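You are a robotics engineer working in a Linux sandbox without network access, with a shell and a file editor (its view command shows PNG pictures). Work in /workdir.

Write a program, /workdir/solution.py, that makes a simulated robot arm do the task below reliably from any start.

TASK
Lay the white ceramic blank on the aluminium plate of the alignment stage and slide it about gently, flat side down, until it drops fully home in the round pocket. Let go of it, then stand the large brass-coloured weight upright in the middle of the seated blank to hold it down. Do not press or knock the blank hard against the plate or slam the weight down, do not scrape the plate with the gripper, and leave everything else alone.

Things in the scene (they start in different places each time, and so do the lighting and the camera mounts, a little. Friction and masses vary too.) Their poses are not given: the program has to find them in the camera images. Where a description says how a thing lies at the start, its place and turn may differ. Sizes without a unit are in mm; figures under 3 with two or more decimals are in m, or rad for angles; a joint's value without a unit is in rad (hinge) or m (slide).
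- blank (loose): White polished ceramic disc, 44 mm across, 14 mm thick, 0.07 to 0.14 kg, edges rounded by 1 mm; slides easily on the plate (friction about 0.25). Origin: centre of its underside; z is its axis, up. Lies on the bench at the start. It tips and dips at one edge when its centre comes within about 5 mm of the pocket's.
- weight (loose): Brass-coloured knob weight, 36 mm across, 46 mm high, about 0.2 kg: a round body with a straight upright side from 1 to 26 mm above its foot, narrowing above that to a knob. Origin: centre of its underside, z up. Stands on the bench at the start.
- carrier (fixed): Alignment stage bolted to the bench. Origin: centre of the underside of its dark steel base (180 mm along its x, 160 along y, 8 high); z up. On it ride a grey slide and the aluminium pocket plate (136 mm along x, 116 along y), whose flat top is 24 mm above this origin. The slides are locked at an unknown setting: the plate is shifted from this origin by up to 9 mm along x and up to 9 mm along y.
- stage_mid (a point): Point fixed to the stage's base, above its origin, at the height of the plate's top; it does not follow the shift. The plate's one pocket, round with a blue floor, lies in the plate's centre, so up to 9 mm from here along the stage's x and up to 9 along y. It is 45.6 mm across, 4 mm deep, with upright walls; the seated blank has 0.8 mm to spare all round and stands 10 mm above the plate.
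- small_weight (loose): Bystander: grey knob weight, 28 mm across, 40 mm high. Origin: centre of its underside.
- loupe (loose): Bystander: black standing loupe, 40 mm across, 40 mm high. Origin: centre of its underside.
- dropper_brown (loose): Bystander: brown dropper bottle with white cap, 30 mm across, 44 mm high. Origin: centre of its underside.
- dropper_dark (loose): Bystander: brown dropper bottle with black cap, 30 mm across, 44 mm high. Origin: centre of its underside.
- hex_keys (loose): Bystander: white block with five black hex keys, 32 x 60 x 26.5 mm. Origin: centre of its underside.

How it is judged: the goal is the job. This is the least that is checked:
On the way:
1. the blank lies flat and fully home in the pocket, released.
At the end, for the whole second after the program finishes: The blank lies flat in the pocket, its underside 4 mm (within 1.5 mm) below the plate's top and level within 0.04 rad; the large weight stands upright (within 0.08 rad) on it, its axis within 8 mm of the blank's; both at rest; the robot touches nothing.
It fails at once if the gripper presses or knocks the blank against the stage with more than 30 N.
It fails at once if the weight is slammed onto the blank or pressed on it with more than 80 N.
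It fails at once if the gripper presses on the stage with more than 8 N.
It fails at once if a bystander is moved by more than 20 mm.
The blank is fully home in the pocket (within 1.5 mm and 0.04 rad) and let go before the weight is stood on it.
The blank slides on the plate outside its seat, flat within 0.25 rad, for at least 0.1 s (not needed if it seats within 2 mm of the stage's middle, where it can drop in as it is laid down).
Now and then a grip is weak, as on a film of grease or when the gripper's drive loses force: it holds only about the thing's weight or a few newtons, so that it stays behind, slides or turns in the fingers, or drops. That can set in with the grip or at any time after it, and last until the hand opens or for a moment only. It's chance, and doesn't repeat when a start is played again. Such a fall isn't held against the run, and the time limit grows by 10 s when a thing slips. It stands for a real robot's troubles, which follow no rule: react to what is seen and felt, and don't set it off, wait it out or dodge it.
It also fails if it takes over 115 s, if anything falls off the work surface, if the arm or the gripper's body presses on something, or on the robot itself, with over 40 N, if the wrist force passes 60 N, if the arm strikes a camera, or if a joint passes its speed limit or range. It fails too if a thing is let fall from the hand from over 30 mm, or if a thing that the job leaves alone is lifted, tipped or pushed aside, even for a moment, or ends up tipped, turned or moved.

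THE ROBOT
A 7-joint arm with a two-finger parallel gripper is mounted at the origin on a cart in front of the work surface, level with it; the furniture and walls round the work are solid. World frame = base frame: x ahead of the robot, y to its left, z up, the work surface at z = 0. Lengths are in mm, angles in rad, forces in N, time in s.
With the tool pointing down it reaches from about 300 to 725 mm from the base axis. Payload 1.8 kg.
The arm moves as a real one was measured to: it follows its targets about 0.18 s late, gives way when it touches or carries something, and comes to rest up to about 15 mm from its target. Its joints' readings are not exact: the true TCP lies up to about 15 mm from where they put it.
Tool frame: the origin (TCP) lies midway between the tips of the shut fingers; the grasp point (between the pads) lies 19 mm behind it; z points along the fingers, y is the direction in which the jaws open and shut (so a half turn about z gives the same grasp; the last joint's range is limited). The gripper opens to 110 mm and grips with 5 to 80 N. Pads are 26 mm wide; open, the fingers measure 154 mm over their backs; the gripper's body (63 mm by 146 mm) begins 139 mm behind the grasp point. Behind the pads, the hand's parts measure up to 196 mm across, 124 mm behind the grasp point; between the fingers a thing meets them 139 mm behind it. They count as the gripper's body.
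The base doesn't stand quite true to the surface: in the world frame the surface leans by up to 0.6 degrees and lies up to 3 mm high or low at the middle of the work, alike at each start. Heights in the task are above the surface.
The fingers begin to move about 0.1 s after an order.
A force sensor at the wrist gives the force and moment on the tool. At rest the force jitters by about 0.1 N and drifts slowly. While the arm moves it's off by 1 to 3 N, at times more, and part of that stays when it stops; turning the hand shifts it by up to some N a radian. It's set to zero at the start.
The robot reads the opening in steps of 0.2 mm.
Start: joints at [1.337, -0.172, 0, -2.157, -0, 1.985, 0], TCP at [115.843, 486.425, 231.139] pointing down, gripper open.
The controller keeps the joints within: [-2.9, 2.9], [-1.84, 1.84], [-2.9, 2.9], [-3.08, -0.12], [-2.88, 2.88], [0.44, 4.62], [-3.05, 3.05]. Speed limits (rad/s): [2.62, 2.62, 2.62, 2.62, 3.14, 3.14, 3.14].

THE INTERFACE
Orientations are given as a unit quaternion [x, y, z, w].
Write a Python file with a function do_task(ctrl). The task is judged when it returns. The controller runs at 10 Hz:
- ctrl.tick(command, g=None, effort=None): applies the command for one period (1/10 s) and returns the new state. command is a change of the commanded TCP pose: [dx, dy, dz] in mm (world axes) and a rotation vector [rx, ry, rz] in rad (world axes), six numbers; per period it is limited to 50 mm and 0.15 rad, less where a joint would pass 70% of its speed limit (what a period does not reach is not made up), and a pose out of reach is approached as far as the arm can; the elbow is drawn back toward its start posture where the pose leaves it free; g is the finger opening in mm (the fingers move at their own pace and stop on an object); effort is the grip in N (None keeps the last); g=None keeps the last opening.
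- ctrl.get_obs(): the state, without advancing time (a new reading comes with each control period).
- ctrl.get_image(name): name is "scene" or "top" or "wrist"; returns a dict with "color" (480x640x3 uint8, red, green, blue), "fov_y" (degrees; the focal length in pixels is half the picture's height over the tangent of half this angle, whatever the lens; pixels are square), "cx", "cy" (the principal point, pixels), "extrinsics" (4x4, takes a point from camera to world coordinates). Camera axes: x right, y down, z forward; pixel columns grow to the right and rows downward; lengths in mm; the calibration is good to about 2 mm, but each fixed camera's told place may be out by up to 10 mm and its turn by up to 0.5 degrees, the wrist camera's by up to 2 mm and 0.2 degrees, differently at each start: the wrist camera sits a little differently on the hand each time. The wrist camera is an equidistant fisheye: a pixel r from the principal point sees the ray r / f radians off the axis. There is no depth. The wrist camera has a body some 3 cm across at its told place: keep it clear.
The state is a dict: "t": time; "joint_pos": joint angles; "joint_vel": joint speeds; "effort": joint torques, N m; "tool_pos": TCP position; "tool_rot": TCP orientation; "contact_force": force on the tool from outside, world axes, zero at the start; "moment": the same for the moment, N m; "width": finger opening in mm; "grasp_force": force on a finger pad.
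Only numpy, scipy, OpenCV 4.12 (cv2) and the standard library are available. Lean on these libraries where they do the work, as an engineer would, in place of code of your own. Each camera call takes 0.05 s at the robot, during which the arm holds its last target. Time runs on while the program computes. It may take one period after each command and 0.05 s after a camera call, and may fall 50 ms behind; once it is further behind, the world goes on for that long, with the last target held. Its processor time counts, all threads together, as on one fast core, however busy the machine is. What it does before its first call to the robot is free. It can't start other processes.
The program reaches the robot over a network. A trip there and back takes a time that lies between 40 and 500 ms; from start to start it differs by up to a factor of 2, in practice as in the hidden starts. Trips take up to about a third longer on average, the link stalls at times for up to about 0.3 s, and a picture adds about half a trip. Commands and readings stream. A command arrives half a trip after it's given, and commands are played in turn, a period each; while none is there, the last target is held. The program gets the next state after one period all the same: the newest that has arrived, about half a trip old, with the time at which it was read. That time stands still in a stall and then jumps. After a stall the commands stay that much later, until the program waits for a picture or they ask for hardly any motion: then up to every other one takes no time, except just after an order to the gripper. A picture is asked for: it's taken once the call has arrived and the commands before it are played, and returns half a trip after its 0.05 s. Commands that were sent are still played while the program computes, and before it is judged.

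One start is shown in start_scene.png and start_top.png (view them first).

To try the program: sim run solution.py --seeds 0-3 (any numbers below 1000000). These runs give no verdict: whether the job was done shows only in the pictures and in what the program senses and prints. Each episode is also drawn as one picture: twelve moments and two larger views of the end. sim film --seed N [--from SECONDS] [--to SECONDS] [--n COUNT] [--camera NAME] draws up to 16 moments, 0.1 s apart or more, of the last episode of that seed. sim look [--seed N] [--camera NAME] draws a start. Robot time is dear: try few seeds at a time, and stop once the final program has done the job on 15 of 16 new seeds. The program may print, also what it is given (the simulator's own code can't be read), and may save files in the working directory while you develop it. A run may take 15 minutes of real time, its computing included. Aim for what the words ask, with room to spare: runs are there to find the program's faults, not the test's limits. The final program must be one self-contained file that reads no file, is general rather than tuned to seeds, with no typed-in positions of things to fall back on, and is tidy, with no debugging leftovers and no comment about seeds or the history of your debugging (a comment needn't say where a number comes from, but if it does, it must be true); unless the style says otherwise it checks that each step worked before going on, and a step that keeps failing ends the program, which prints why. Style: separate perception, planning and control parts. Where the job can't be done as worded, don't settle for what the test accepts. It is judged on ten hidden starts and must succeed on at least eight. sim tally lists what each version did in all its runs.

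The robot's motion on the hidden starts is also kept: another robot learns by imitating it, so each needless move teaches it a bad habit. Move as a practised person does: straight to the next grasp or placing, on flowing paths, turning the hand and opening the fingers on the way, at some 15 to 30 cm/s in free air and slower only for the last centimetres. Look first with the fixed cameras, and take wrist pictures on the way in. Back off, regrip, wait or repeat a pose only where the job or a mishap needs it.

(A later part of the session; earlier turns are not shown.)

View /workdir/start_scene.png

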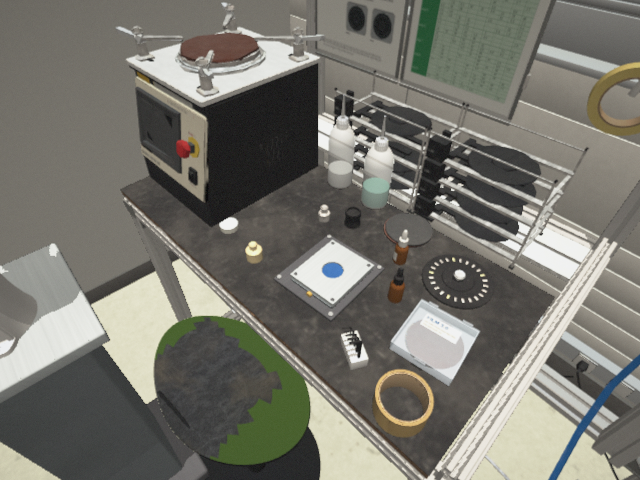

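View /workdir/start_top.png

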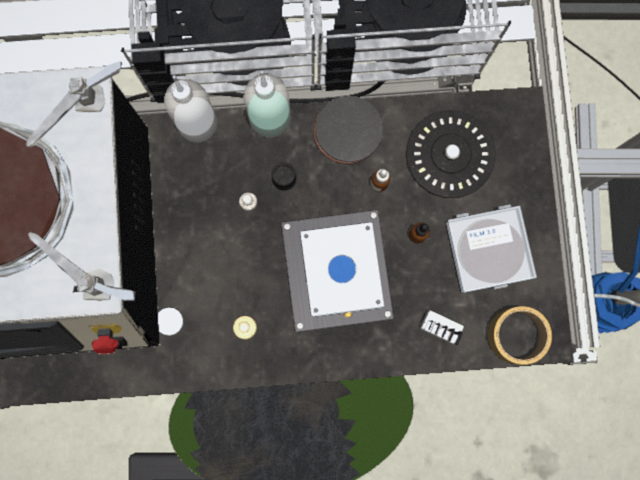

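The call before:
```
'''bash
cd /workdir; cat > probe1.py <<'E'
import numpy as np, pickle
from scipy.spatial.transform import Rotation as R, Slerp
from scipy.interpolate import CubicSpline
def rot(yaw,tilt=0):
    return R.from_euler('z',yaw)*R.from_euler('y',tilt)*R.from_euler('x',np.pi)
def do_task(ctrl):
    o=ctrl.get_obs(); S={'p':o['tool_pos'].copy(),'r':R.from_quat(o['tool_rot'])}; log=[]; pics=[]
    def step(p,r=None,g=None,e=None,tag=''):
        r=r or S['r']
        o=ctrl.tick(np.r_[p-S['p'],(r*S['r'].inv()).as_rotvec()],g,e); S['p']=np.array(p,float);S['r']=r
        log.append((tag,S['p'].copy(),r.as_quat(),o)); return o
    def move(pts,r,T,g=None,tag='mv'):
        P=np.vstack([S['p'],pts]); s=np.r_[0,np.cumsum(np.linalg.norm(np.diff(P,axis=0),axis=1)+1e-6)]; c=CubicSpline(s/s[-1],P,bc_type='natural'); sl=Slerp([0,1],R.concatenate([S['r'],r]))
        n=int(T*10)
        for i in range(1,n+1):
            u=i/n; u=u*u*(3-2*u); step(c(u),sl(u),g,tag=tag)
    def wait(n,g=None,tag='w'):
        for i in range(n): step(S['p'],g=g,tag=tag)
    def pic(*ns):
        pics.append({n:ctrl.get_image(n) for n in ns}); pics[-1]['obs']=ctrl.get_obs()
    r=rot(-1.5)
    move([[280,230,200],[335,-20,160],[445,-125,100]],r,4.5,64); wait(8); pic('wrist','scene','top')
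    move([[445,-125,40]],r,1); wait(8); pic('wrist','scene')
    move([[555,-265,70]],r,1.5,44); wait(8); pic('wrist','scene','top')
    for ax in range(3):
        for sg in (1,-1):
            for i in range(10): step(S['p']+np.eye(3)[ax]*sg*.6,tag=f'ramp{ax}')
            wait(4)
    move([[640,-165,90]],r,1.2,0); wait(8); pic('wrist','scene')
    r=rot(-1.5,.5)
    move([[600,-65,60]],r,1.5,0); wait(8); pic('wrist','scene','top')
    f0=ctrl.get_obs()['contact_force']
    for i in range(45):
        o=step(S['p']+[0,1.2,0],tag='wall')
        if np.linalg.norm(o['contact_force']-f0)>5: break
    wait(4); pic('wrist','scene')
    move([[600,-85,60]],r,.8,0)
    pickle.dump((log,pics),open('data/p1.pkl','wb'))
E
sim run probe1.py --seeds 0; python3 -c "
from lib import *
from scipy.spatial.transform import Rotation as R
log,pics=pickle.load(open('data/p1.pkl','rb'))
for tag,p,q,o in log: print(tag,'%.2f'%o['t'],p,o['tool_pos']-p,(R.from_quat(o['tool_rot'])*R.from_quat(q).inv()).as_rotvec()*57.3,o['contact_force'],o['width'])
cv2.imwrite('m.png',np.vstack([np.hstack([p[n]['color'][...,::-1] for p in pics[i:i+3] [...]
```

View /workdir/m.png

```text
seed 0: ran (36.78 s)
  peaks (forces smoothed over 0.04 s; joint_speed as a share of its limit): {'wrist_N': 0.96, 'joint_speed': 0.24}
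seed 0 drawn, picture: /workdir/pics/film_13_0.png
1 run
mv 0.00 [116.7  485.99 231.95] [-0.71  0.82  0.12] [-0.   -0.    0.24] [0. 0. 0.] 110.55
mv 0.05 [118.8  483.57 231.61] [-2.8   3.25  0.46] [ 0.   -0.    0.94] [ 0.04 -0.01  0.08] 110.55
mv 0.17 [122.22 479.64 231.05] [-6.21  7.19  1.01] [ 0.   -0.    2.07] [0.01 0.08 0.03] 110.55
mv 0.27 [126.88 474.25 230.29] [-10.87  12.59   1.8 ] [ 0.01 -0.    3.62] [-0.05 -0.15 -0.03] 108.89999999999999
mv 0.36 [132.73 467.49 229.34] [-16.56  19.3    2.71] [ 0.   -0.    5.56] [-0.33 -0.13  0.17] 81.345
mv 0.44 [139.68 459.42 228.2 ] [-22.68  27.16   3.84] [0.01 0.01 7.78] [-0.6  -0.12  0.2 ] 66.99
mv 0.54 [147.64 450.1  226.89] [-28.07  35.82   5.11] [ 0.01  0.04 10.01] [-0.77  0.15 -0.85] 64.35000000000001
mv 0.66 [156.52 439.59 225.43] [-31.89  44.7    6.2 ] [-0.01  0.1  11.83] [-0.64  0.74  0.36] 64.02
mv 0.77 [166.2  427.95 223.81] [-35.32  52.28   6.24] [-0.18  0.22 13.44] [-1.5   0.23  1.1 ] 64.02
mv 0.85 [176.55 415.21 222.06] [-40.19  59.93   6.53] [-0.32  0.36 15.4 ] [ 0.39 -0.54  0.  ] 64.02
mv 0.97 [187.45 401.41 220.19] [-41.74  63.47   6.67] [-0.49  0.59 16.27] [-0.67 -0.05 -0.68] 64.02
mv 1.07 [198.72 386.58 218.21] [-45.53  69.2    7.77] [-0.54  0.77 17.84] [ 0.44  1.52 -0.08] 64.02
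mv 1.14 [210.19 370.75 216.13] [-50.42  76.67   9.12] [-0.55  0.95 19.88] [ 1.14  0.7  -0.02] 64.02
mv 1.23 [221.68 353.92 213.98] [-54.26  83.46  10.44] [-0.53  1.15 21.66] [ 1.54 -0.02 -0.12] 64.02
mv 1.37 [232.99 336.11 211.76] [-51.05  82.15  10.78] [-0.59  1.41 21.26] [ 1.36  1.79 -1.04] 64.02
mv 1.48 [243.91 317.31 209.49] [-49.81  84.92  11.24] [-0.64  1.53 21.88] [ 2.03 -0.29  0.14] 64.02
mv 1.56 [254.22 297.54 207.19] [-50.33  91.68  11.94] [-0.64  1.59 23.43] [ 1.25 -0.09  0.09] 64.02
mv 1.65 [263.71 276.78 204.87] [-48.88  97.45  12.38] [-0.61  1.64 24.58] [ 2.97 -0.01  0.99] 64.02
mv 1.74 [272.15 255.05 202.54] [-46.5  103.38  12.68] [-0.58  1.69 25.66] [ 3.36 -0.84  0.01] 64.02
mv 1.85 [279.35 232.34 200.23] [-41.12 106.29  12.57] [-0.56  1.75 25.87] [ 4.27 -1.96 -0.87] 64.02
mv 1.93 [285.16 208.69 197.94] [-37.63 113.94  12.99] [-0.51  1.8  27.18] [ 4.97 -1.85  0.33] 64.02
mv 2.04 [289.79 184.35 195.6 ] [-30.88 116.42  12.89] [-0.47  1.87 27.15] [ 5.19 -2.15 -0.59] 64.02
mv 2.13 [293.56 159.61 193.14] [-25.68 121.85  13.27] [-0.4   1.9  27.87] [ 3.53 -2.64  0.59] 64.02
mv 2.23 [296.84 134.8  190.48] [-20.08 124.87  13.61] [-0.32  1.91 28.06] [ 4.2  -2.63  0.28] 64.02
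mv 2.38 [299.99 110.22 187.54] [-12.29 117.27  13.32] [-0.17  1.82 25.91] [ 3.34 -4.53 -0.2 ] 64.02
mv 2.48 [303.36  86.2  184.25] [ -9.22 116.81  14.16] [ 0.01  1.69 25.88] [ 4.21 -5.69 -0.74] 64.02
mv 2.53 [307.26  63.01 180.56] [-11.02 129.97  16.92] [ 0.15  1.6  28.87] [ 1.82 -5.31  0.21] 64.02
mv 2.66 [311.98  40.93 176.43] [-10.82 125.69  18.28] [ 0.27  1.37 27.92] [ 4.63 -5.02 -0.2 ] 64.02
mv 2.77 [317.76  20.17 171.82] [-12.24 118.45  19.74] [ 0.32  1.26 26.87] [ 5.63 -5.16 -2.16] 64.02
mv 2.86 [324.76   0.95 166.74] [-16.34 116.69  22.44] [ 0.4   1.18 27.33] [ 4.45 -7.34  0.3 ] 64.02
mv 2.98 [333.11 -16.59 161.2 ] [-21.49 104.88  24.41] [ 0.48  1.16 25.87] [ 4.71 -7.74  0.04] 64.02
mv 3.03 [342.77 -32.37 155.24] [-30.01 106.37  28.52] [ 0.54  1.22 27.36] [ 4.76 -8.72  1.93] 64.02
mv 3.17 [353.44 -46.51 149.01] [-37.59  87.95  29.94] [ 0.62  1.35 24.41] [ 3.06 -8.76 -1.25] 64.02
mv 3.23 [364.68 -59.17 142.67] [-46.61  88.72  34.51] [ 0.74  1.13 25.61] [ 4.28 -9.46 -1.01] 64.02
mv 3.36 [376.11 -70.51 136.4 ] [-51.64  76.81  37.03] [ 0.94  0.41 23.38] [  2.73 -10.55  -0.62] 64.02
mv 3.47 [387.37 -80.66 130.32] [-55.5   69.08  38.02] [ 1.03 -0.17 21.9 ] [ 2.51 -9.6   0.38] 64.02
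mv 3.56 [398.17 -89.71 124.56] [-59.59  64.19  36.89] [ 0.94 -0.52 21.13] [  3.18 -11.57  -0.66] 64.02
mv 3.62 [408.25 -97.71 119.23] [-65.24  63.69  37.25] [ 0.8  -0.64 21.65] [  1.42 -10.24  -1.59] 64.02
mv 3.77 [ 417.41 -104.72  114.41] [-59.8   48.28  30.14] [ 0.15 -0.64 18.  ] [  1.91 -10.98   0.41] 64.02
mv 3.83 [ 425.46 -110.73  110.2 ] [-61.73  46.54  30.64] [-0.12 -0.59 18.13] [  2.36 -10.82   0.5 ] 64.02
mv 3.97 [ 432.27 -115.74  106.64] [-53.99  37.01  26.26] [-0.31 -0.48 15.27] [  0.98 -10.64  -0.66] 64.02
mv 4.01 [ 437.72 -119.71  103.8 ] [-54.92  37.05  26.68] [-0.3  -0.45 15.41] [ 1.16 -9.67 -0.29] 64.02
mv 4.17 [ 441.71 -122.61  101.71] [-42.76  26.35  19.82] [-0.23 -0.28 11.58] [  0.59 -12.34  -0.17] 64.02
mv 4.28 [ 444.17 -124.39  100.44] [-35.5   19.94  15.46] [-0.19 -0.14  9.32] [  0.97 -11.14   0.7 ] 64.02
mv 4.33 [ 445. -125.  100.] [-31.64  16.53  13.12] [-0.18 -0.07  8.14] [ -0.09 -11.04  -0.21] 64.02
w 4.47 [ 445. -125.  100.] [-21.73   8.65   7.47] [-0.21  0.1   5.26] [  0.62 -10.23  -0.98] 64.02
w 4.58 [ 445. -125.  100.] [-16.24   4.64   4.34] [-0.25  0.22  3.72] [  0.13 -10.87  -0.79] 64.02
w 4.65 [ 445. -125.  100.] [-13.02   2.32   2.53] [-0.28  0.3   2.84] [  0.43 -11.12  -0.62] 64.02
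w 4.76 [ 445. -125.  100.] [-9.77  0.19  0.68] [-0.33  0.41  2.  ] [ -0.18 -11.53  -0.34] 64.02
w 4.87 [ 445. -125.  100.] [-8.16 -0.85 -0.23] [-0.36  0.5   1.58] [ -0.19 -11.35  -0.15] 64.02
w 4.97 [ 445. -125.  100.] [-7.5  -1.13 -0.36] [-0.38  0.52  1.43] [ -0.26 -10.92  -0.13] 64.02
w 5.05 [ 445. -125.  100.] [-7.24 -1.14 -0.14] [-0.39  0.49  1.36] [ -0.6  -11.02  -0.14] 64.02
w 5.17 [ 445. -125.  100.] [-7.1  -1.14  0.06] [-0.41  0.47  1.31] [ -0.74 -11.49  -0.27] 64.02
mv 6.69 [ 445.   -125.     98.32] [-6.97 -1.42  2.23] [-0.49  0.44  1.08] [ -0.5  -10.99  -0.13] 64.02
mv 6.80 [ 445.   -125.     93.76] [-6.95 -1.43  6.8 ] [-0.49  0.44  1.08] [ -0.43 -10.91   0.02] 64.02
mv 6.89 [ 445.   -125.     87.04] [-6.96 -1.39 13.5 ] [-0.49  0.44  1.09] [ -0.35 -11.18   0.07] 64.02
mv 6.94 [ 445.   -125.     78.88] [-6.94 -1.41 21.7 ] [-0.49  0.44  1.08] [ -0.46 -10.96  -0.22] 64.02
mv 7.08 [ 445. -125.   70.] [-7.05 -1.32 29.97] [-0.48  0.48  1.04] [ -0.36 -10.95   0.05] 64.02
mv 7.20 [ 445.   -125.     61.12] [-6.14 -1.53 36.49] [-0.49  0.46  0.96] [ -0.64 -10.66   0.4 ] 64.02
mv 7.29 [ 445.   -125.     52.96] [-4.87 -1.79 40.69] [-0.52  0.45  0.88] [ -1.   -11.09   0.04] 64.02
mv 7.38 [ 445.   -125.     46.24] [-3.4  -2.24 41.51] [-0.55  0.48  0.77] [ -0.41 -10.94   0.6 ] 64.02
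mv 7.47 [ 445.   -125.     41.68] [-2.1  -2.6  39.56] [-0.58  0.55  0.68] [ -0.64 -10.5    0.15] 64.02
mv 7.57 [ 445. -125.   40.] [-1.16 -2.82 32.71] [-0.6   0.65  0.57] [ -0.06 -10.7   -0.63] 64.02
w 7.64 [ 445. -125.   40.] [-0.92 -2.91 26.48] [-0.61  0.74  0.5 ] [ -0.51 -11.22  -0.32] 64.02
w 7.78 [ 445. -125.   40.] [-0.68 -2.96 16.23] [-0.63  0.8   0.35] [ -0.51 -10.64  -0.18] 64.02
w 7.89 [ 445. -125.   40.] [-0.73 -2.89  8.71] [-0.64  0.86  0.27] [  0.01 -10.5   -0.  ] 64.02
w 7.98 [ 445. -125.   40.] [-0.81 -2.94  4.6 ] [-0.64  0.91  0.21] [ -1.  -11.3  -0.5] 64.02
w 8.09 [ 445. -125.   40.] [-0.78 -2.99  2.28] [-0.65  0.95  0.19] [ -0.37 -10.61  -0.09] 64.02
w 8.18 [ 445. -125.   40.] [-0.63 -3.08  2.05] [-0.65  0.93  0.17] [ -0.33 -10.91   0.25] 64.02
w 8.29 [ 445. -125.   40.] [-0.5  -3.16  2.07] [-0.66  0.91  0.17] [ -0.4  -10.9   -0.13] 64.02
w 8.39 [ 445. -125.   40.] [-0.52 -3.2   2.05] [-0.66  0.91  0.17] [ -0.56 -11.16   0.3 ] 64.02
mv 9.42 [ 446.4  -126.78   40.38] [-1.86 -1.49  1.7 ] [-0.66  0.9   0.16] [ -0.51 -11.04   0.1 ] 64.02
mv 9.53 [ 450.35 -131.8    41.46] [-5.78  3.55  0.64] [-0.66  0.9   0.16] [ -0.41 -11.17   0.01] 64.02
mv 9.63 [ 456.44 -139.56   43.12] [-11.94  11.36  -1.06] [-0.66  0.9   0.16] [ -0.47 -10.96   0.11] 64.02
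mv 9.74 [ 464.29 -149.56   45.26] [-19.75  21.29  -3.17] [-0.66  0.9   0.16] [ -0.9  -10.94   0.25] 64.02
mv 9.84 [ 473.52 -161.3    47.78] [-28.97  32.69  -5.65] [-0.66  0.88  0.12] [ -0.39 -10.88   0.44] 48.675000000000004
mv 9.91 [ 483.72 -174.28   50.56] [-39.23  44.84  -8.42] [-0.67  0.85  0.01] [ -0.67 -10.6   -0.01] 45.21
mv 10.03 [ 494.51 -188.01   53.5 ] [-49.41  54.97 -10.6 ] [-0.71  0.71 -0.38] [-1.41 -9.37 -1.62] 44.055
mv 10.12 [ 505.49 -201.99   56.5 ] [-55.95  62.6  -11.32] [-0.84  0.33 -0.62] [-0.81 -9.7  -1.09] 44.055
mv 10.23 [ 516.28 -215.72   59.44] [-57.83  66.12 -10.84] [-1.01 -0.23 -0.77] [-2.35 -9.51  0.08] 44.055
mv 10.34 [ 526.48 -228.7    62.22] [-57.85  66.8  -10.04] [-1.11 -0.51 -0.86] [ -1.13 -11.23  -0.91] 44.055
mv 10.43 [ 535.71 -240.44   64.74] [-58.8   68.09  -9.88] [-1.14 -0.57 -0.89] [ -0.37 -10.55   0.15] 44.055
mv 10.53 [ 543.56 -250.44   66.88] [-56.22  64.66  -8.88] [-1.18 -0.57 -0.94] [ -0.6  -11.3    0.64] 44.055
mv 10.62 [ 549.65 -258.2    68.54] [-51.77  58.33  -7.54] [-1.21 -0.54 -0.98] [  0.36 -11.79   0.15] 44.055
mv 10.73 [ 553.6  -263.22   69.62] [-44.44  48.33  -5.57] [-1.25 -0.48 -1.01] [  0.08 -11.93   0.04] 44.055
mv 10.82 [ 555. -265.   70.] [-36.79  38.1   -3.68] [-1.28 -0.42 -1.03] [ -0.75 -12.58  -0.33] 44.055
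w 10.92 [ 555. -265.   70.] [-28.48  27.06  -1.77] [-1.3  -0.34 -1.03] [  0.56 -11.85  -0.29] 44.055
w 10.96 [ 555. -265.   70.] [-24.99  22.46  -1.01] [-1.32 -0.3  -1.04] [  0.78 -11.27  -0.4 ] 44.055
w 11.07 [ 555. -265.   70.] [-16.53  11.24   0.67] [-1.36 -0.2  -1.03] [ -0.45 -11.27  -0.88] 44.055
w 11.21 [ 555. -265.   70.] [-9.84  2.18  1.42] [-1.42 -0.06 -1.03] [ -0.66 -10.63  -0.51] 44.055
w 11.32 [ 555. -265.   70.] [-6.96 -1.58  1.27] [-1.45  0.04 -1.02] [ -0.8  -11.83  -0.03] 44.055
w 11.42 [ 555. -265.   70.] [-5.73 -2.43  0.81] [-1.43  0.11 -1.01] [ -0.6  -11.69  -0.43] 44.055
w 11.52 [ 555. -265.   70.] [-5.15 -1.95  0.53] [-1.36  0.14 -0.97] [ -0.63 -11.03  -0.34] 44.055
w 11.64 [ 555. -265.   70.] [-4.67 -1.21  0.63] [-1.29  0.12 -0.92] [ -0.84 -11.14   0.57] 44.055
ramp0 13.18 [ 555.6 -265.    70. ] [-4.67 -0.22  0.63] [-1.03  0.01 -0.93] [ -0.44 -10.88  -0.14] 44.055
ramp0 13.28 [ 556.2 -265.    70. ] [-5.27 -0.22  0.61] [-1.03  0.01 -0.93] [ -0.36 -10.99  -0.28] 44.055
ramp0 13.35 [ 556.8 -265.    70. ] [-5.89 -0.24  0.61] [-1.03  0.01 -0.93] [ -0.38 -11.01   0.01] 44.055
ramp0 13.45 [ 557.4 -265.    70. ] [-6.48 -0.26  0.63] [-1.03  0.01 -0.94] [ -0.6  -10.91   0.03] 44.055
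ramp0 13.58 [ 558. -265.   70.] [-6.87 -0.02  0.72] [-1.   -0.   -0.92] [ -0.49 -10.96  -0.05] 44.055
ramp0 13.69 [ 558.6 -265.    70. ] [-6.93  0.27  1.03] [-0.97 -0.04 -0.9 ] [ -0.36 -10.87   0.04] 44.055
ramp0 13.74 [ 559.2 -265.    70. ] [-7.24  0.37  1.13] [-0.95 -0.05 -0.88] [ -0.46 -11.12  -0.03] 44.055
ramp0 13.88 [ 559.8 -265.    70. ] [-7.    0.61  1.24] [-0.9  -0.08 -0.86] [ -0.69 -11.09  -0.22] 44.055
ramp0 13.97 [ 560.4 -265.    70. ] [-7.01  0.76  1.2 ] [-0.87 -0.1  -0.83] [ -1.28 -10.92   0.58] 44.055
ramp0 14.08 [ 561. -265.   70.] [-6.89  0.87  1.17] [-0.83 -0.11 -0.81] [ -0.78 -10.81   0.29] 44.055
w 14.16 [ 561. -265.   70.] [-6.49  0.96  1.1 ] [-0.8  -0.12 -0.8 ] [ -0.63 -10.76   0.01] 44.055
w 14.28 [ 561. -265.   70.] [-5.74  1.08  1.09] [-0.77 -0.14 -0.78] [ -0.79 -10.97  -0.13] 44.055
w 14.38 [ 561. -265.   70.] [-5.15  1.19  1.06] [-0.74 -0.15 -0.76] [ -0.69 -11.23   0.15] 44.055
w 14.48 [ 561. -265.   70.] [-4.43  1.31  1.09] [-0.7  -0.17 -0.74] [ -0.68 -11.06   0.04] 44.055
ramp0 14.58 [ 560.4 -265.    70. ] [-3.32  1.43  1.08] [-0.68 -0.18 -0.72] [ -0.49 -10.96  -0.37] 44.055
ramp0 14.67 [ 559.8 -265.    70. ] [-2.53  1.49  1.01] [-0.65 -0.19 -0.72] [ -0.6  -11.27  -0.03] 44.055
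ramp0 14.74 [ 559.2 -265.    70. ] [-1.86  1.57  0.97] [-0.62 -0.19 -0.72] [ -0.67 -11.19  -0.46] 44.055
ramp0 14.88 [ 558.6 -265.    70. ] [-1.14  1.64  0.97] [-0.59 -0.21 -0.72] [ -0.61 -11.19  -0.21] 44.055
ramp0 14.98 [ 558. -265.   70.] [-0.54  1.66  0.94] [-0.56 -0.22 -0.74] [ -0.73 -11.05  -0.24] 44.055
ramp0 15.06 [ 557.4 -265.    70. ] [0.07 1.64 0.96] [-0.54 -0.23 -0.75] [ -0.65 -10.81  -0.13] 44.055
ramp0 15.18 [ 556.8 -265.    70. ] [0.52 1.47 0.95] [-0.51 -0.24 -0.78] [ -0.83 -10.94  -0.07] 44.055
ramp0 15.29 [ 556.2 -265.    70. ] [1.04 1.31 0.92] [-0.49 -0.25 -0.8 ] [ -0.75 -10.9   -0.09] 44.055
ramp0 15.32 [ 555.6 -265.    70. ] [1.63 1.31 0.88] [-0.48 -0.25 -0.81] [ -0.64 -11.33  -0.05] 44.055
ramp0 15.49 [ 555. -265.   70.] [2.04 1.11 0.81] [-0.44 -0.25 -0.85] [ -0.77 -11.21  -0.24] 44.055
w 15.57 [ 555. -265.   70.] [1.94 0.96 0.84] [-0.43 -0.25 -0.87] [ -0.58 -11.24  -0.21] 44.055
w 15.68 [ 555. -265.   70.] [1.83 0.87 0.75] [-0.4  -0.25 -0.9 ] [ -0.21 -11.25  -0.13] 44.055
w 15.78 [ 555. -265.   70.] [1.78 0.76 0.77] [-0.38 -0.26 -0.92] [ -0.21 -10.96  -0.2 ] 44.055
w 15.88 [ 555. -265.   70.] [1.7  0.57 0.81] [-0.37 -0.27 -0.94] [ -0.37 -11.06  -0.26] 44.055
ramp1 15.97 [ 555.  -264.4   70. ] [ 1.62 -0.12  0.78] [-0.35 -0.27 -0.96] [ -0.72 -10.67  -0.16] 44.055
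ramp1 16.05 [ 555.  -263.8   70. ] [ 1.67 -0.69  0.78] [-0.34 -0.28 -0.95] [ -0.74 -10.96  -0.25] 44.055
ramp1 16.12 [ 555.  -263.2   70. ] [ 1.66 -1.23  0.78] [-0.32 -0.28 -0.96] [ -0.41 -10.85  -0.4 ] 44.055
ramp1 16.27 [ 555.  -262.6   70. ] [ 1.76 -1.65  0.77] [-0.3  -0.3  -0.96] [ -0.6  -10.98  -0.05] 44.055
ramp1 16.37 [ 555. -262.   70.] [ 1.8  -2.1   0.75] [-0.28 -0.3  -0.95] [ -0.68 -11.22   0.02] 44.055
ramp1 16.45 [ 555.  -261.4   70. ] [ 1.93 -2.4   0.75] [-0.27 -0.3  -0.93] [ -0.82 -11.09  -0.25] 44.055
ramp1 16.57 [ 555.  -260.8   70. ] [ 2.2  -2.43  0.72] [-0.25 -0.31 -0.87] [ -0.41 -10.76  -0.1 ] 44.055
ramp1 16.68 [ 555.  -260.2   70. ] [ 2.57 -2.25  0.74] [-0.22 -0.33 -0.81] [ -0.94 -10.78  -0.29] 44.055
ramp1 16.78 [ 555.  -259.6   70. ] [ 2.78 -2.33  0.71] [-0.21 -0.33 -0.76] [ -0.72 -11.    -0.18] 44.055
ramp1 16.86 [ 555. -259.   70.] [ 2.97 -2.48  0.67] [-0.19 -0.33 -0.72] [ -0.38 -11.11  -0.06] 44.055
w 16.93 [ 555. -259.   70.] [ 3.15 -2.17  0.72] [-0.18 -0.34 -0.69] [ -0.15 -11.39  -0.2 ] 44.055
w 17.09 [ 555. -259.   70.] [ 3.48 -1.36  0.7 ] [-0.16 -0.34 -0.63] [ -0.4  -11.19   0.37] 44.055
w 17.16 [ 555. -259.   70.] [ 3.61 -1.06  0.67] [-0.15 -0.35 -0.6 ] [ -0.7  -10.94   0.25] 44.055
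w 17.25 [ 555. -259.   70.] [ 3.79 -0.55  0.62] [-0.13 -0.35 -0.56] [ -0.94 -11.1   -0.11] 44.055
ramp1 17.38 [ 555.  -259.6   70. ] [4.11 0.63 0.68] [-0.12 -0.36 -0.5 ] [ -0.31 -11.41  -0.2 ] 44.055
ramp1 17.48 [ 555.  -260.2   70. ] [4.17 1.43 0.64] [-0.11 -0.36 -0.49] [ -0.55 -11.36  -0.5 ] 44.055
ramp1 17.56 [ 555.  -260.8   70. ] [4.18 2.04 0.63] [-0.1  -0.36 -0.49] [ -0.74 -11.59  -0.4 ] 44.055
ramp1 17.69 [ 555.  -261.4   70. ] [4.19 2.57 0.7 ] [-0.09 -0.37 -0.5 ] [ -0.67 -11.4   -0.46] 44.055
ramp1 17.77 [ 555. -262.   70.] [4.14 3.04 0.69] [-0.09 -0.37 -0.51] [ -0.9  -11.37  -0.44] 44.055
ramp1 17.88 [ 555.  -262.6   70. ] [3.95 3.35 0.64] [-0.08 -0.37 -0.55] [ -0.64 -11.03  -0.4 ] 44.055
ramp1 17.98 [ 555.  -263.2   70. ] [3.74 3.49 0.65] [-0.08 -0.37 -0.59] [ -0.82 -10.96  -0.14] 44.055
ramp1 18.07 [ 555.  -263.8   70. ] [3.52 3.64 0.65] [-0.08 -0.37 -0.64] [ -0.28 -10.79   0.12] 44.055
ramp1 18.15 [ 555.  -264.4   70. ] [3.35 3.84 0.63] [-0.08 -0.37 -0.68] [ -0.41 -11.06  -0.16] 44.055
ramp1 18.25 [ 555. -265.   70.] [3.14 3.96 0.64] [-0.08 -0.37 -0.73] [ -0.89 -11.31  -0.15] 44.055
w 18.38 [ 555. -265.   70.] [2.87 3.47 0.64] [-0.07 -0.37 -0.79] [ -0.47 -10.98   0.14] 44.055
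w 18.49 [ 555. -265.   70.] [2.66 2.95 0.64] [-0.07 -0.38 -0.84] [ -0.36 -11.12   0.04] 44.055
w 18.59 [ 555. -265.   70.] [2.43 2.51 0.63] [-0.06 -0.37 -0.89] [ -0.64 -10.94   0.35] 44.055
w 18.68 [ 555. -265.   70.] [2.27 2.14 0.66] [-0.06 -0.38 -0.92] [ -0.36 -10.9   -0.07] 44.055
ramp2 18.74 [ 555.  -265.    70.6] [2.14 1.86 0.02] [-0.06 -0.38 -0.95] [ -0.71 -11.12   0.03] 44.055
ramp2 18.88 [ 555.  -265.    71.2] [ 2.08  1.64 -0.52] [-0.06 -0.39 -0.98] [ -0.38 -10.98  -0.04] 44.055
ramp2 18.98 [ 555.  -265.    71.8] [ 2.06  1.68 -1.15] [-0.05 -0.39 -0.98] [ -0.76 -11.17  -0.31] 44.055
ramp2 19.07 [ 555.  -265.    72.4] [ 2.13  1.8  -1.71] [-0.04 -0.39 -0.97] [ -0.47 -11.33  -0.25] 44.055
ramp2 19.18 [ 555. -265.   73.] [ 2.11  1.89 -2.39] [-0.03 -0.39 -0.97] [ -0.61 -11.14  -0.01] 44.055
ramp2 19.28 [ 555.  -265.    73.6] [ 2.16  1.92 -2.96] [-0.03 -0.39 -0.97] [ -0.67 -10.95  -0.15] 44.055
ramp2 19.38 [ 555.  -265.    74.2] [ 2.16  1.98 -3.55] [-0.02 -0.39 -0.96] [ -0.61 -10.78  -0.15] 44.055
ramp2 19.49 [ 555.  -265.    74.8] [ 2.08  1.96 -4.18] [-0.01 -0.38 -0.97] [ -0.25 -11.18  -0.19] 44.055
ramp2 19.59 [ 555.  -265.    75.4] [ 2.02  2.   -4.82] [-0.   -0.38 -0.97] [ -0.42 -10.83  -0.23] 44.055
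ramp2 19.68 [ 555. -265.   76.] [ 1.96  2.07 -5.4 ] [ 0.   -0.37 -0.97] [ -0.45 -10.75  -0.16] 44.055
w 19.77 [ 555. -265.   76.] [ 1.92  2.19 -5.49] [ 0.02 -0.35 -0.96] [ -0.25 -10.87  -0.06] 44.055
w 19.88 [ 555. -265.   76.] [ 1.83  2.15 -5.47] [ 0.02 -0.35 -0.97] [ -0.51 -10.8   -0.08] 44.055
w 19.93 [ 555. -265.   76.] [ 1.81  2.21 -5.49] [ 0.03 -0.34 -0.97] [ -0.46 -10.69  -0.28] 44.055
w 20.04 [ 555. -265.   76.] [ 1.79  2.28 -5.46] [ 0.04 -0.33 -0.96] [ -0.5  -10.82   0.11] 44.055
ramp2 20.18 [ 555.  -265.    75.4] [ 1.78  2.28 -4.74] [ 0.05 -0.32 -0.97] [ -0.35 -10.81  -0.11] 44.055
ramp2 20.28 [ 555.  -265.    74.8] [ 1.88  2.26 -4.  ] [ 0.05 -0.33 -0.97] [ -0.58 -11.06  -0.03] 44.055
ramp2 20.38 [ 555.  -265.    74.2] [ 1.91  2.28 -3.37] [ 0.05 -0.33 -0.96] [ -0.42 -10.99  -0.11] 44.055
ramp2 20.45 [ 555.  -265.    73.6] [ 1.88  2.29 -2.81] [ 0.06 -0.33 -0.97] [ -0.39 -10.9   -0.02] 44.055
ramp2 20.58 [ 555. -265.   73.] [ 1.9   2.29 -2.18] [ 0.06 -0.33 -0.97] [ -0.41 -10.79  -0.02] 44.055
ramp2 20.68 [ 555.  -265.    72.4] [ 1.89  2.34 -1.59] [ 0.07 -0.33 -0.97] [ -0.31 -10.93  -0.24] 44.055
ramp2 20.77 [ 555.  -265.    71.8] [ 1.89  2.31 -1.02] [ 0.07 -0.33 -0.97] [ -0.44 -10.97  -0.23] 44.055
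ramp2 20.88 [ 555.  -265.    71.2] [ 1.92  2.33 -0.37] [ 0.07 -0.34 -0.97] [ -0.41 -10.98   0.03] 44.055
ramp2 20.98 [ 555.  -265.    70.6] [1.94 2.31 0.24] [ 0.07 -0.34 -0.97] [ -0.32 -10.91  -0.29] 44.055
ramp2 21.05 [ 555. -265.   70.] [1.93 2.37 0.8 ] [ 0.07 -0.34 -0.97] [ -0.37 -10.94  -0.03] 44.055
w 21.15 [ 555. -265.   70.] [1.93 2.37 0.82] [ 0.08 -0.34 -0.97] [ -0.25 -10.75  -0.2 ] 44.055
w 21.27 [ 555. -265.   70.] [1.92 2.36 0.81] [ 0.08 -0.34 -0.97] [ -0.35 -10.75  -0.12] 44.055
w 21.38 [ 555. -265.   70.] [1.94 2.34 0.81] [ 0.08 -0.34 -0.97] [ -0.4  -10.96   0.17] 44.055
w 21.47 [ 555. -265.   70.] [1.97 2.39 0.8 ] [ 0.08 -0.34 -0.97] [ -0.53 -10.91  -0.21] 44.055
mv 21.58 [ 556.67 -263.03   70.39] [0.29 0.41 0.42] [ 0.09 -0.34 -0.97] [ -0.44 -10.83  -0.26] 44.055
mv 21.68 [ 561.3  -257.59   71.48] [-4.34 -5.03 -0.67] [ 0.09 -0.35 -0.97] [ -0.29 -10.79  -0.34] 44.055
mv 21.77 [ 568.28 -249.38   73.12] [-11.34 -13.25  -2.31] [ 0.09 -0.34 -0.97] [ -0.36 -10.94  -0.19] 44.055
mv 21.88 [ 577.04 -239.07   75.19] [-20.09 -23.49  -4.41] [ 0.09 -0.34 -0.97] [ -0.44 -11.05  -0.43] 44.055
mv 21.98 [ 586.97 -227.38   77.52] [-29.86 -34.78  -6.74] [ 0.11 -0.35 -0.93] [ -0.88 -11.11   0.02] 27.060000000000002
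mv 22.07 [ 597.5 -215.    80. ] [-39.57 -45.51  -9.21] [ 0.15 -0.37 -0.78] [ -0.29 -11.55   0.6 ] 5.28
mv 22.15 [ 608.03 -202.62   82.48] [-48.31 -54.37 -11.56] [ 0.25 -0.43 -0.46] [ -0.92 -11.34  -0.94] 0.99
mv 22.15 [ 617.96 -190.93   84.81] [-58.25 -66.06 -13.89] [ 0.25 -0.43 -0.46] [ -0.92 -11.34  -0.94] 0.99
mv 22.34 [ 626.72 -180.62   86.88] [-57.03 -60.76 -12.41] [ 0.51 -0.65  0.4 ] [ -0.95 -11.09  -0.56] 0.495
mv 22.48 [ 633.7  -172.41   88.52] [-51.06 -51.08  -9.32] [ 0.69 -0.79  0.65] [ -1.37 -11.39   0.32] 0.495
mv 22.57 [ 638.33 -166.97   89.61] [-47.48 -45.51  -7.92] [ 0.77 -0.87  0.79] [ -1.09 -10.13   0.68] 0.495
mv 22.66 [ 640. -165.   90.] [-43.1  -39.54  -6.87] [ 0.8  -0.86  0.81] [ -1.18 -11.1    0.1 ] 0.495
w 22.78 [ 640. -165.   90.] [-33.26 -27.76  -4.58] [ 0.83 -0.8   0.78] [ -0.99 -11.75  -1.12] 0.495
w 22.87 [ 640. -165.   90.] [-26.02 -19.16  -2.9 ] [ 0.84 -0.79  0.78] [ 0.79 -9.73 -0.57] 0.495
w 22.99 [ 640. -165.   90.] [-15.79  -6.72  -0.7 ] [ 0.87 -0.77  0.82] [ -1.47 -10.08  -0.57] 0.495
w 23.07 [ 640. -165.   90.] [-10.29  -0.12   0.39] [ 0.87 -0.75  0.83] [ -0.61 -10.84   0.76] 0.495
w 23.18 [ 640. -165.   90.] [-5.85  4.55  1.1 ] [ 0.87 -0.73  0.81] [-0.92 -9.89 -0.5 ] 0.495
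w 23.28 [ 640. -165.   90.] [-3.7   6.    1.04] [ 0.89 -0.7   0.76] [ -0.5  -10.77  -0.18] 0.495
w 23.38 [ 640. -165.   90.] [-3.12  5.81  0.74] [ 0.9  -0.67  0.73] [ -0.35 -10.98  -0.28] 0.495
w 23.48 [ 640. -165.   90.] [-2.87  5.77  0.59] [ 0.91 -0.65  0.72] [ -0.26 -10.82  -0.26] 0.495
mv 24.70 [ 639.49 -163.73   89.62] [-2.51  3.64  1.05] [ 0.52 -0.65  0.66] [ -0.43 -10.94  -0.67] 0.495
mv 24.78 [ 638.06 -160.14   88.54] [-1.04  0.07  2.14] [-0.5  -0.73  0.65] [ -0.54 -10.95  -0.51] 0.495
mv 24.91 [ 635.84 -154.6    86.88] [ 1.17 -5.53  3.83] [-2.08 -0.85  0.63] [ -0.56 -10.92  -0.35] 0.495
mv 24.98 [ 632.98 -147.46   84.74] [  3.95 -12.68   5.94] [-4.12 -1.    0.63] [ -0.35 -11.03  -0.27] 0.495
mv 25.09 [ 629.63 -139.07   82.22] [  6.89 -20.89   8.31] [-6.5  -1.11  0.62] [ -0.22 -10.78  -0.63] 0.495
mv 25.17 [ 625.92 -129.8    79.44] [  9.79 -29.97  10.74] [-9.11 -1.18  0.62] [ -0.25 -11.1   -0.24] 0.495
mv 25.32 [ 622.   -119.99   76.5 ] [ 10.83 -37.01  12.01] [-11.28  -0.9    0.27] [ -0.59 -11.25   0.06] 0.495
mv 25.42 [ 618.   -110.01   73.5 ] [ 12.34 -42.    13.1 ] [-12.8   -0.69  -0.44] [ -0.54 -10.09  -0.35] 0.495
mv 25.51 [ 614.08 -100.2    70.56] [ 13.67 -45.6   13.77] [-13.81  -0.53  -0.79] [  0.19 -11.88  -0.53] 0.495
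mv 25.61 [610.37 -90.93  67.78] [ 14.22 -46.98  13.72] [-14.07  -0.36  -0.98] [ -0.   -11.6   -1.18] 0.495
mv 25.68 [607.02 -82.54  65.26] [ 15.45 -49.9   14.28] [-14.79  -0.31  -1.02] [ -1.4  -10.49  -0.91] 0.495
mv 25.73 [604.16 -75.4   63.12] [ 16.69 -53.3   14.8 ] [-15.57  -0.3   -1.04] [ -1.88 -10.42  -0.37] 0.495
mv 25.78 [601.94 -69.86  61.46] [ 17.51 -55.24  15.08] [-16.01  -0.28  -1.04] [ -0.59 -10.27  -1.12] 0.495
mv 26.01 [600.51 -66.27  60.38] [ 11.93 -38.48   9.85] [-11.18   0.23  -0.98] [ -1.38 -11.    -1.22] 0.495
mv 26.10 [600. -65.  60.] [  9.73 -31.97   7.56] [-9.24  0.41 -0.94] [ -0.52 -10.81  -0.86] 0.495
w 26.21 [600. -65.  60.] [  7.46 -26.9    4.35] [-7.51  0.56 -0.9 ] [ -0.82 -11.27  -2.93] 0.495
w 26.30 [600. -65.  60.] [  6.04 -22.2    2.85] [-6.18  0.65 -0.85] [ -0.33 -10.25  -2.88] 0.495
w 26.42 [600. -65.  60.] [  4.1  -15.26   1.56] [-4.35  0.77 -0.79] [ -0.11 -10.95  -2.33] 0.495
w 26.43 [600. -65.  60.] [  3.84 -14.38   1.36] [-4.12  0.79 -0.78] [ -0.38 -11.28  -2.55] 0.495
w 26.61 [600. -65.  60.] [ 1.81 -8.9  -0.93] [-2.44  0.91 -0.73] [ -0.79 -10.14  -2.41] 0.495
w 26.71 [600. -65.  60.] [ 1.45 -8.08 -1.68] [-2.13  0.92 -0.71] [ -0.73 -10.28  -3.07] 0.495
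w 26.79 [600. -65.  60.] [ 1.47 -7.74 -1.67] [-2.05  0.9  -0.69] [ -0.93 -10.28  -2.87] 0.495
w 26.88 [600. -65.  60.] [ 1.57 -7.38 -1.53] [-2.02  0.88 -0.67] [ -0.92 -10.31  -2.59] 0.495
wall 28.42 [600.  -63.8  60. ] [ 1.77 -7.97 -1.33] [-1.97  0.85 -0.63] [-0.72 -9.94 -2.44] 0.495
wall 28.42 [600.  -62.6  60. ] [ 1.77 -9.17 -1.33] [-1.97  0.85 -0.63] [-0.72 -9.94 -2.44] 0.495
wall 28.76 [600.  -61.4  60. ] [  1.76 -10.39  -1.34] [-1.97  0.85 -0.64] [ -0.47 -10.06  -2.55] 0.495
wall 28.82 [600.  -60.2  60. ] [  1.75 -11.56  -1.34] [-1.97  0.85 -0.63] [ -0.42 -10.24  -2.79] 0.495
wall 28.92 [600. -59.  60.] [  1.77 -12.74  -1.3 ] [-1.96  0.85 -0.63] [ -0.58 -10.42  -2.78] 0.495
wall 29.05 [600.  -57.8  60. ] [  1.93 -13.19  -1.23] [-1.93  0.83 -0.58] [ -0.68 -10.04  -2.58] 0.495
wall 29.15 [600.  -56.6  60. ] [  2.09 -13.36  -1.06] [-1.89  0.82 -0.51] [ -0.26 -10.63  -2.6 ] 0.495
wall 29.24 [600.  -55.4  60. ] [  2.35 -13.48  -0.84] [-1.83  0.79 -0.44] [ -0.67 -10.62  -2.78] 0.495
wall 29.33 [600.  -54.2  60. ] [  2.48 -13.59  -0.75] [-1.77  0.78 -0.39] [ -0.47 -10.19  -2.12] 0.495
wall 29.44 [600. -53.  60.] [  2.46 -13.43  -0.76] [-1.69  0.78 -0.32] [ -0.59 -10.07  -2.59] 0.495
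wall 29.54 [600.  -51.8  60. ] [  2.36 -13.39  -0.82] [-1.62  0.8  -0.25] [-0.91 -9.58 -2.85] 0.495
wall 29.63 [600.  -50.6  60. ] [  2.22 -13.45  -0.89] [-1.56  0.82 -0.2 ] [ -0.8  -10.11  -3.33] 0.495
wall 29.72 [600.  -49.4  60. ] [  2.11 -13.61  -0.96] [-1.49  0.83 -0.15] [ -0.51 -10.15  -3.07] 0.495
wall 29.81 [600.  -48.2  60. ] [  2.01 -13.72  -1.01] [-1.42  0.85 -0.1 ] [-0.59 -9.39 -2.48] 0.495
wall 29.93 [600. -47.  60.] [  1.89 -13.37  -1.12] [-1.33  0.86 -0.03] [-0.53 -9.82 -2.57] 0.495
wall 30.05 [600.  -45.8  60. ] [  1.73 -13.16  -1.17] [-1.24  0.88  0.03] [ -0.26 -10.03  -2.76] 0.495
wall 30.14 [600.  -44.6  60. ] [  1.66 -13.27  -1.19] [-1.17  0.89  0.08] [ -0.64 -10.12  -2.15] 0.495
wall 30.15 [600.  -43.4  60. ] [  1.61 -14.38  -1.22] [-1.17  0.9   0.09] [ -0.82 -10.27  -2.31] 0.495
wall 30.32 [600.  -42.2  60. ] [  1.42 -13.5   -1.3 ] [-1.04  0.92  0.18] [ -0.47 -10.19  -2.56] 0.495
wall 30.45 [600. -41.  60.] [  1.28 -13.09  -1.4 ] [-0.94  0.94  0.26] [ -0.42 -10.24  -2.86] 0.495
wall 30.51 [600.  -39.8  60. ] [  1.2  -13.63  -1.39] [-0.9   0.95  0.28] [ -0.5  -10.09  -2.89] 0.495
wall 30.60 [600.  -38.6  60. ] [  1.12 -13.99  -1.45] [-0.85  0.96  0.32] [ -0.3  -10.41  -2.46] 0.495
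wall 30.74 [600.  -37.4  60. ] [  1.01 -13.83  -1.48] [-0.76  0.97  0.38] [-0.99 -9.64 -2.45] 0.495
wall 30.82 [600.  -36.2  60. ] [  0.89 -14.11  -1.6 ] [-0.71  1.    0.42] [ -0.42 -10.14  -2.41] 0.495
wall 30.94 [600. -35.  60.] [  0.88 -13.75  -1.7 ] [-0.65  1.01  0.5 ] [ -0.92 -10.57  -2.01] 0.495
wall 31.03 [600.  -33.8  60. ] [  1.01 -13.74  -1.85] [-0.62  0.99  0.55] [ -0.69 -10.37  -2.84] 0.495
wall 31.09 [600.  -32.6  60. ] [  1.16 -14.19  -1.95] [-0.61  0.97  0.58] [ -0.46 -10.28  -2.78] 0.495
wall 31.18 [600.  -31.4  60. ] [  1.24 -14.27  -2.2 ] [-0.59  0.96  0.64] [-0.39 -9.82 -2.71] 0.495
wall 31.34 [600.  -30.2  60. ] [  1.5  -13.51  -2.61] [-0.55  0.92  0.71] [ -0.66 -10.24  -2.45] 0.495
wall 31.45 [600. -29.  60.] [  1.75 -13.45  -2.82] [-0.53  0.89  0.75] [ -0.59 -10.23  -2.35] 0.495
wall 31.52 [600.  -27.8  60. ] [  1.82 -13.73  -2.99] [-0.52  0.88  0.79] [ -0.54 -10.08  -2.74] 0.495
wall 31.61 [600.  -26.6  60. ] [  1.91 -13.94  -3.08] [-0.51  0.85  0.82] [-0.55 -9.99 -2.45] 0.495
wall 31.73 [600.  -25.4  60. ] [  1.96 -13.76  -3.13] [-0.49  0.82  0.87] [-0.66 -9.99 -2.62] 0.495
wall 31.82 [600.  -24.2  60. ] [  2.   -13.84  -3.1 ] [-0.48  0.79  0.92] [-0.07 -9.97 -2.37] 0.495
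wall 31.82 [600. -23.  60.] [  2.   -15.04  -3.1 ] [-0.48  0.79  0.92] [-0.07 -9.97 -2.37] 0.495
wall 32.06 [600.  -21.8  60. ] [  2.   -13.28  -3.04] [-0.45  0.73  1.03] [-0.57 -9.68 -2.24] 0.495
wall 32.14 [600.  -20.6  60. ] [  2.03 -13.59  -3.04] [-0.45  0.7   1.06] [ -0.71 -10.09  -2.3 ] 0.495
wall 32.25 [600.  -19.4  60. ] [  2.04 -13.45  -3.06] [-0.44  0.67  1.1 ] [ -0.25 -10.02  -3.07] 0.495
wall 32.36 [600.  -18.2  60. ] [  2.03 -13.34  -3.09] [-0.43  0.64  1.15] [-0.39 -9.99 -2.78] 0.495
wall 32.46 [600. -17.  60.] [  2.01 -13.34  -3.1 ] [-0.42  0.62  1.2 ] [-0.65 -9.83 -2.43] 0.495
wall 32.55 [600.  -15.8  60. ] [  1.99 -13.42  -3.15] [-0.41  0.59  1.24] [ -0.51 -10.27  -2.65] 0.495
wall 32.64 [600.  -14.6  60. ] [  2.05 -13.53  -3.11] [-0.4   0.56  1.27] [ -0.47 -10.6   -2.25] 0.495
wall 32.75 [600.  -13.4  60. ] [  1.99 -13.39  -3.18] [-0.39  0.54  1.32] [ -0.16 -10.09  -2.03] 0.495
wall 32.85 [600.  -12.2  60. ] [  2.07 -13.46  -3.13] [-0.38  0.51  1.36] [ -0.99 -10.35  -2.62] 0.495
wall 32.92 [600. -11.  60.] [  2.02 -13.74  -3.16] [-0.37  0.49  1.4 ] [ -0.81 -10.24  -2.55] 0.495
w 33.05 [600. -11.  60.] [  2.06 -12.21  -3.16] [-0.36  0.45  1.45] [-0.37 -9.87 -2.41] 0.495
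w 33.15 [600. -11.  60.] [  2.07 -11.01  -3.18] [-0.35  0.43  1.49] [ 0.16 -9.79 -2.67] 0.495
w 33.25 [600. -11.  60.] [ 2.05 -9.82 -3.21] [-0.34  0.4   1.53] [ 0.13 -9.9  -2.59] 0.495
w 33.35 [600. -11.  60.] [ 2.04 -8.63 -3.22] [-0.33  0.38  1.58] [  0.39 -10.31  -2.56] 0.495
mv 34.36 [600.   -14.18  60.  ] [ 2.01 -2.84 -3.16] [-0.32  0.35  1.6 ] [-0.21 -9.89 -2.7 ] 0.495
mv 34.39 [600.   -22.56  60.  ] [ 2.02  5.53 -3.14] [-0.32  0.35  1.61] [ -0.47 -10.04  -2.66] 0.495
mv 34.58 [600.   -34.41  60.  ] [ 2.   17.37 -3.17] [-0.32  0.35  1.6 ] [ -0.23 -10.29  -2.79] 0.495
mv 34.67 [600. -48.  60.] [ 1.99 30.99 -3.16] [-0.32  0.35  1.61] [ -0.36 -10.01  -2.68] 0.495
mv 34.77 [600.   -61.59  60.  ] [ 1.97 44.56 -3.18] [-0.32  0.35  1.61] [-0.37 -9.94 -2.87] 0.495
mv 34.88 [600.   -73.44  60.  ] [ 2.03 56.36 -3.19] [-0.33  0.35  1.6 ] [-0.33 -9.41 -2.35] 0.495
mv 34.96 [600.   -81.82  60.  ] [ 1.92 63.52 -3.35] [-0.37  0.36  1.51] [-0.2  -9.59 -2.75] 0.495
mv 35.06 [600. -85.  60.] [ 1.5  61.48 -3.88] [-0.5   0.42  1.07] [-0.06 -9.29 -3.21] 0.495
```

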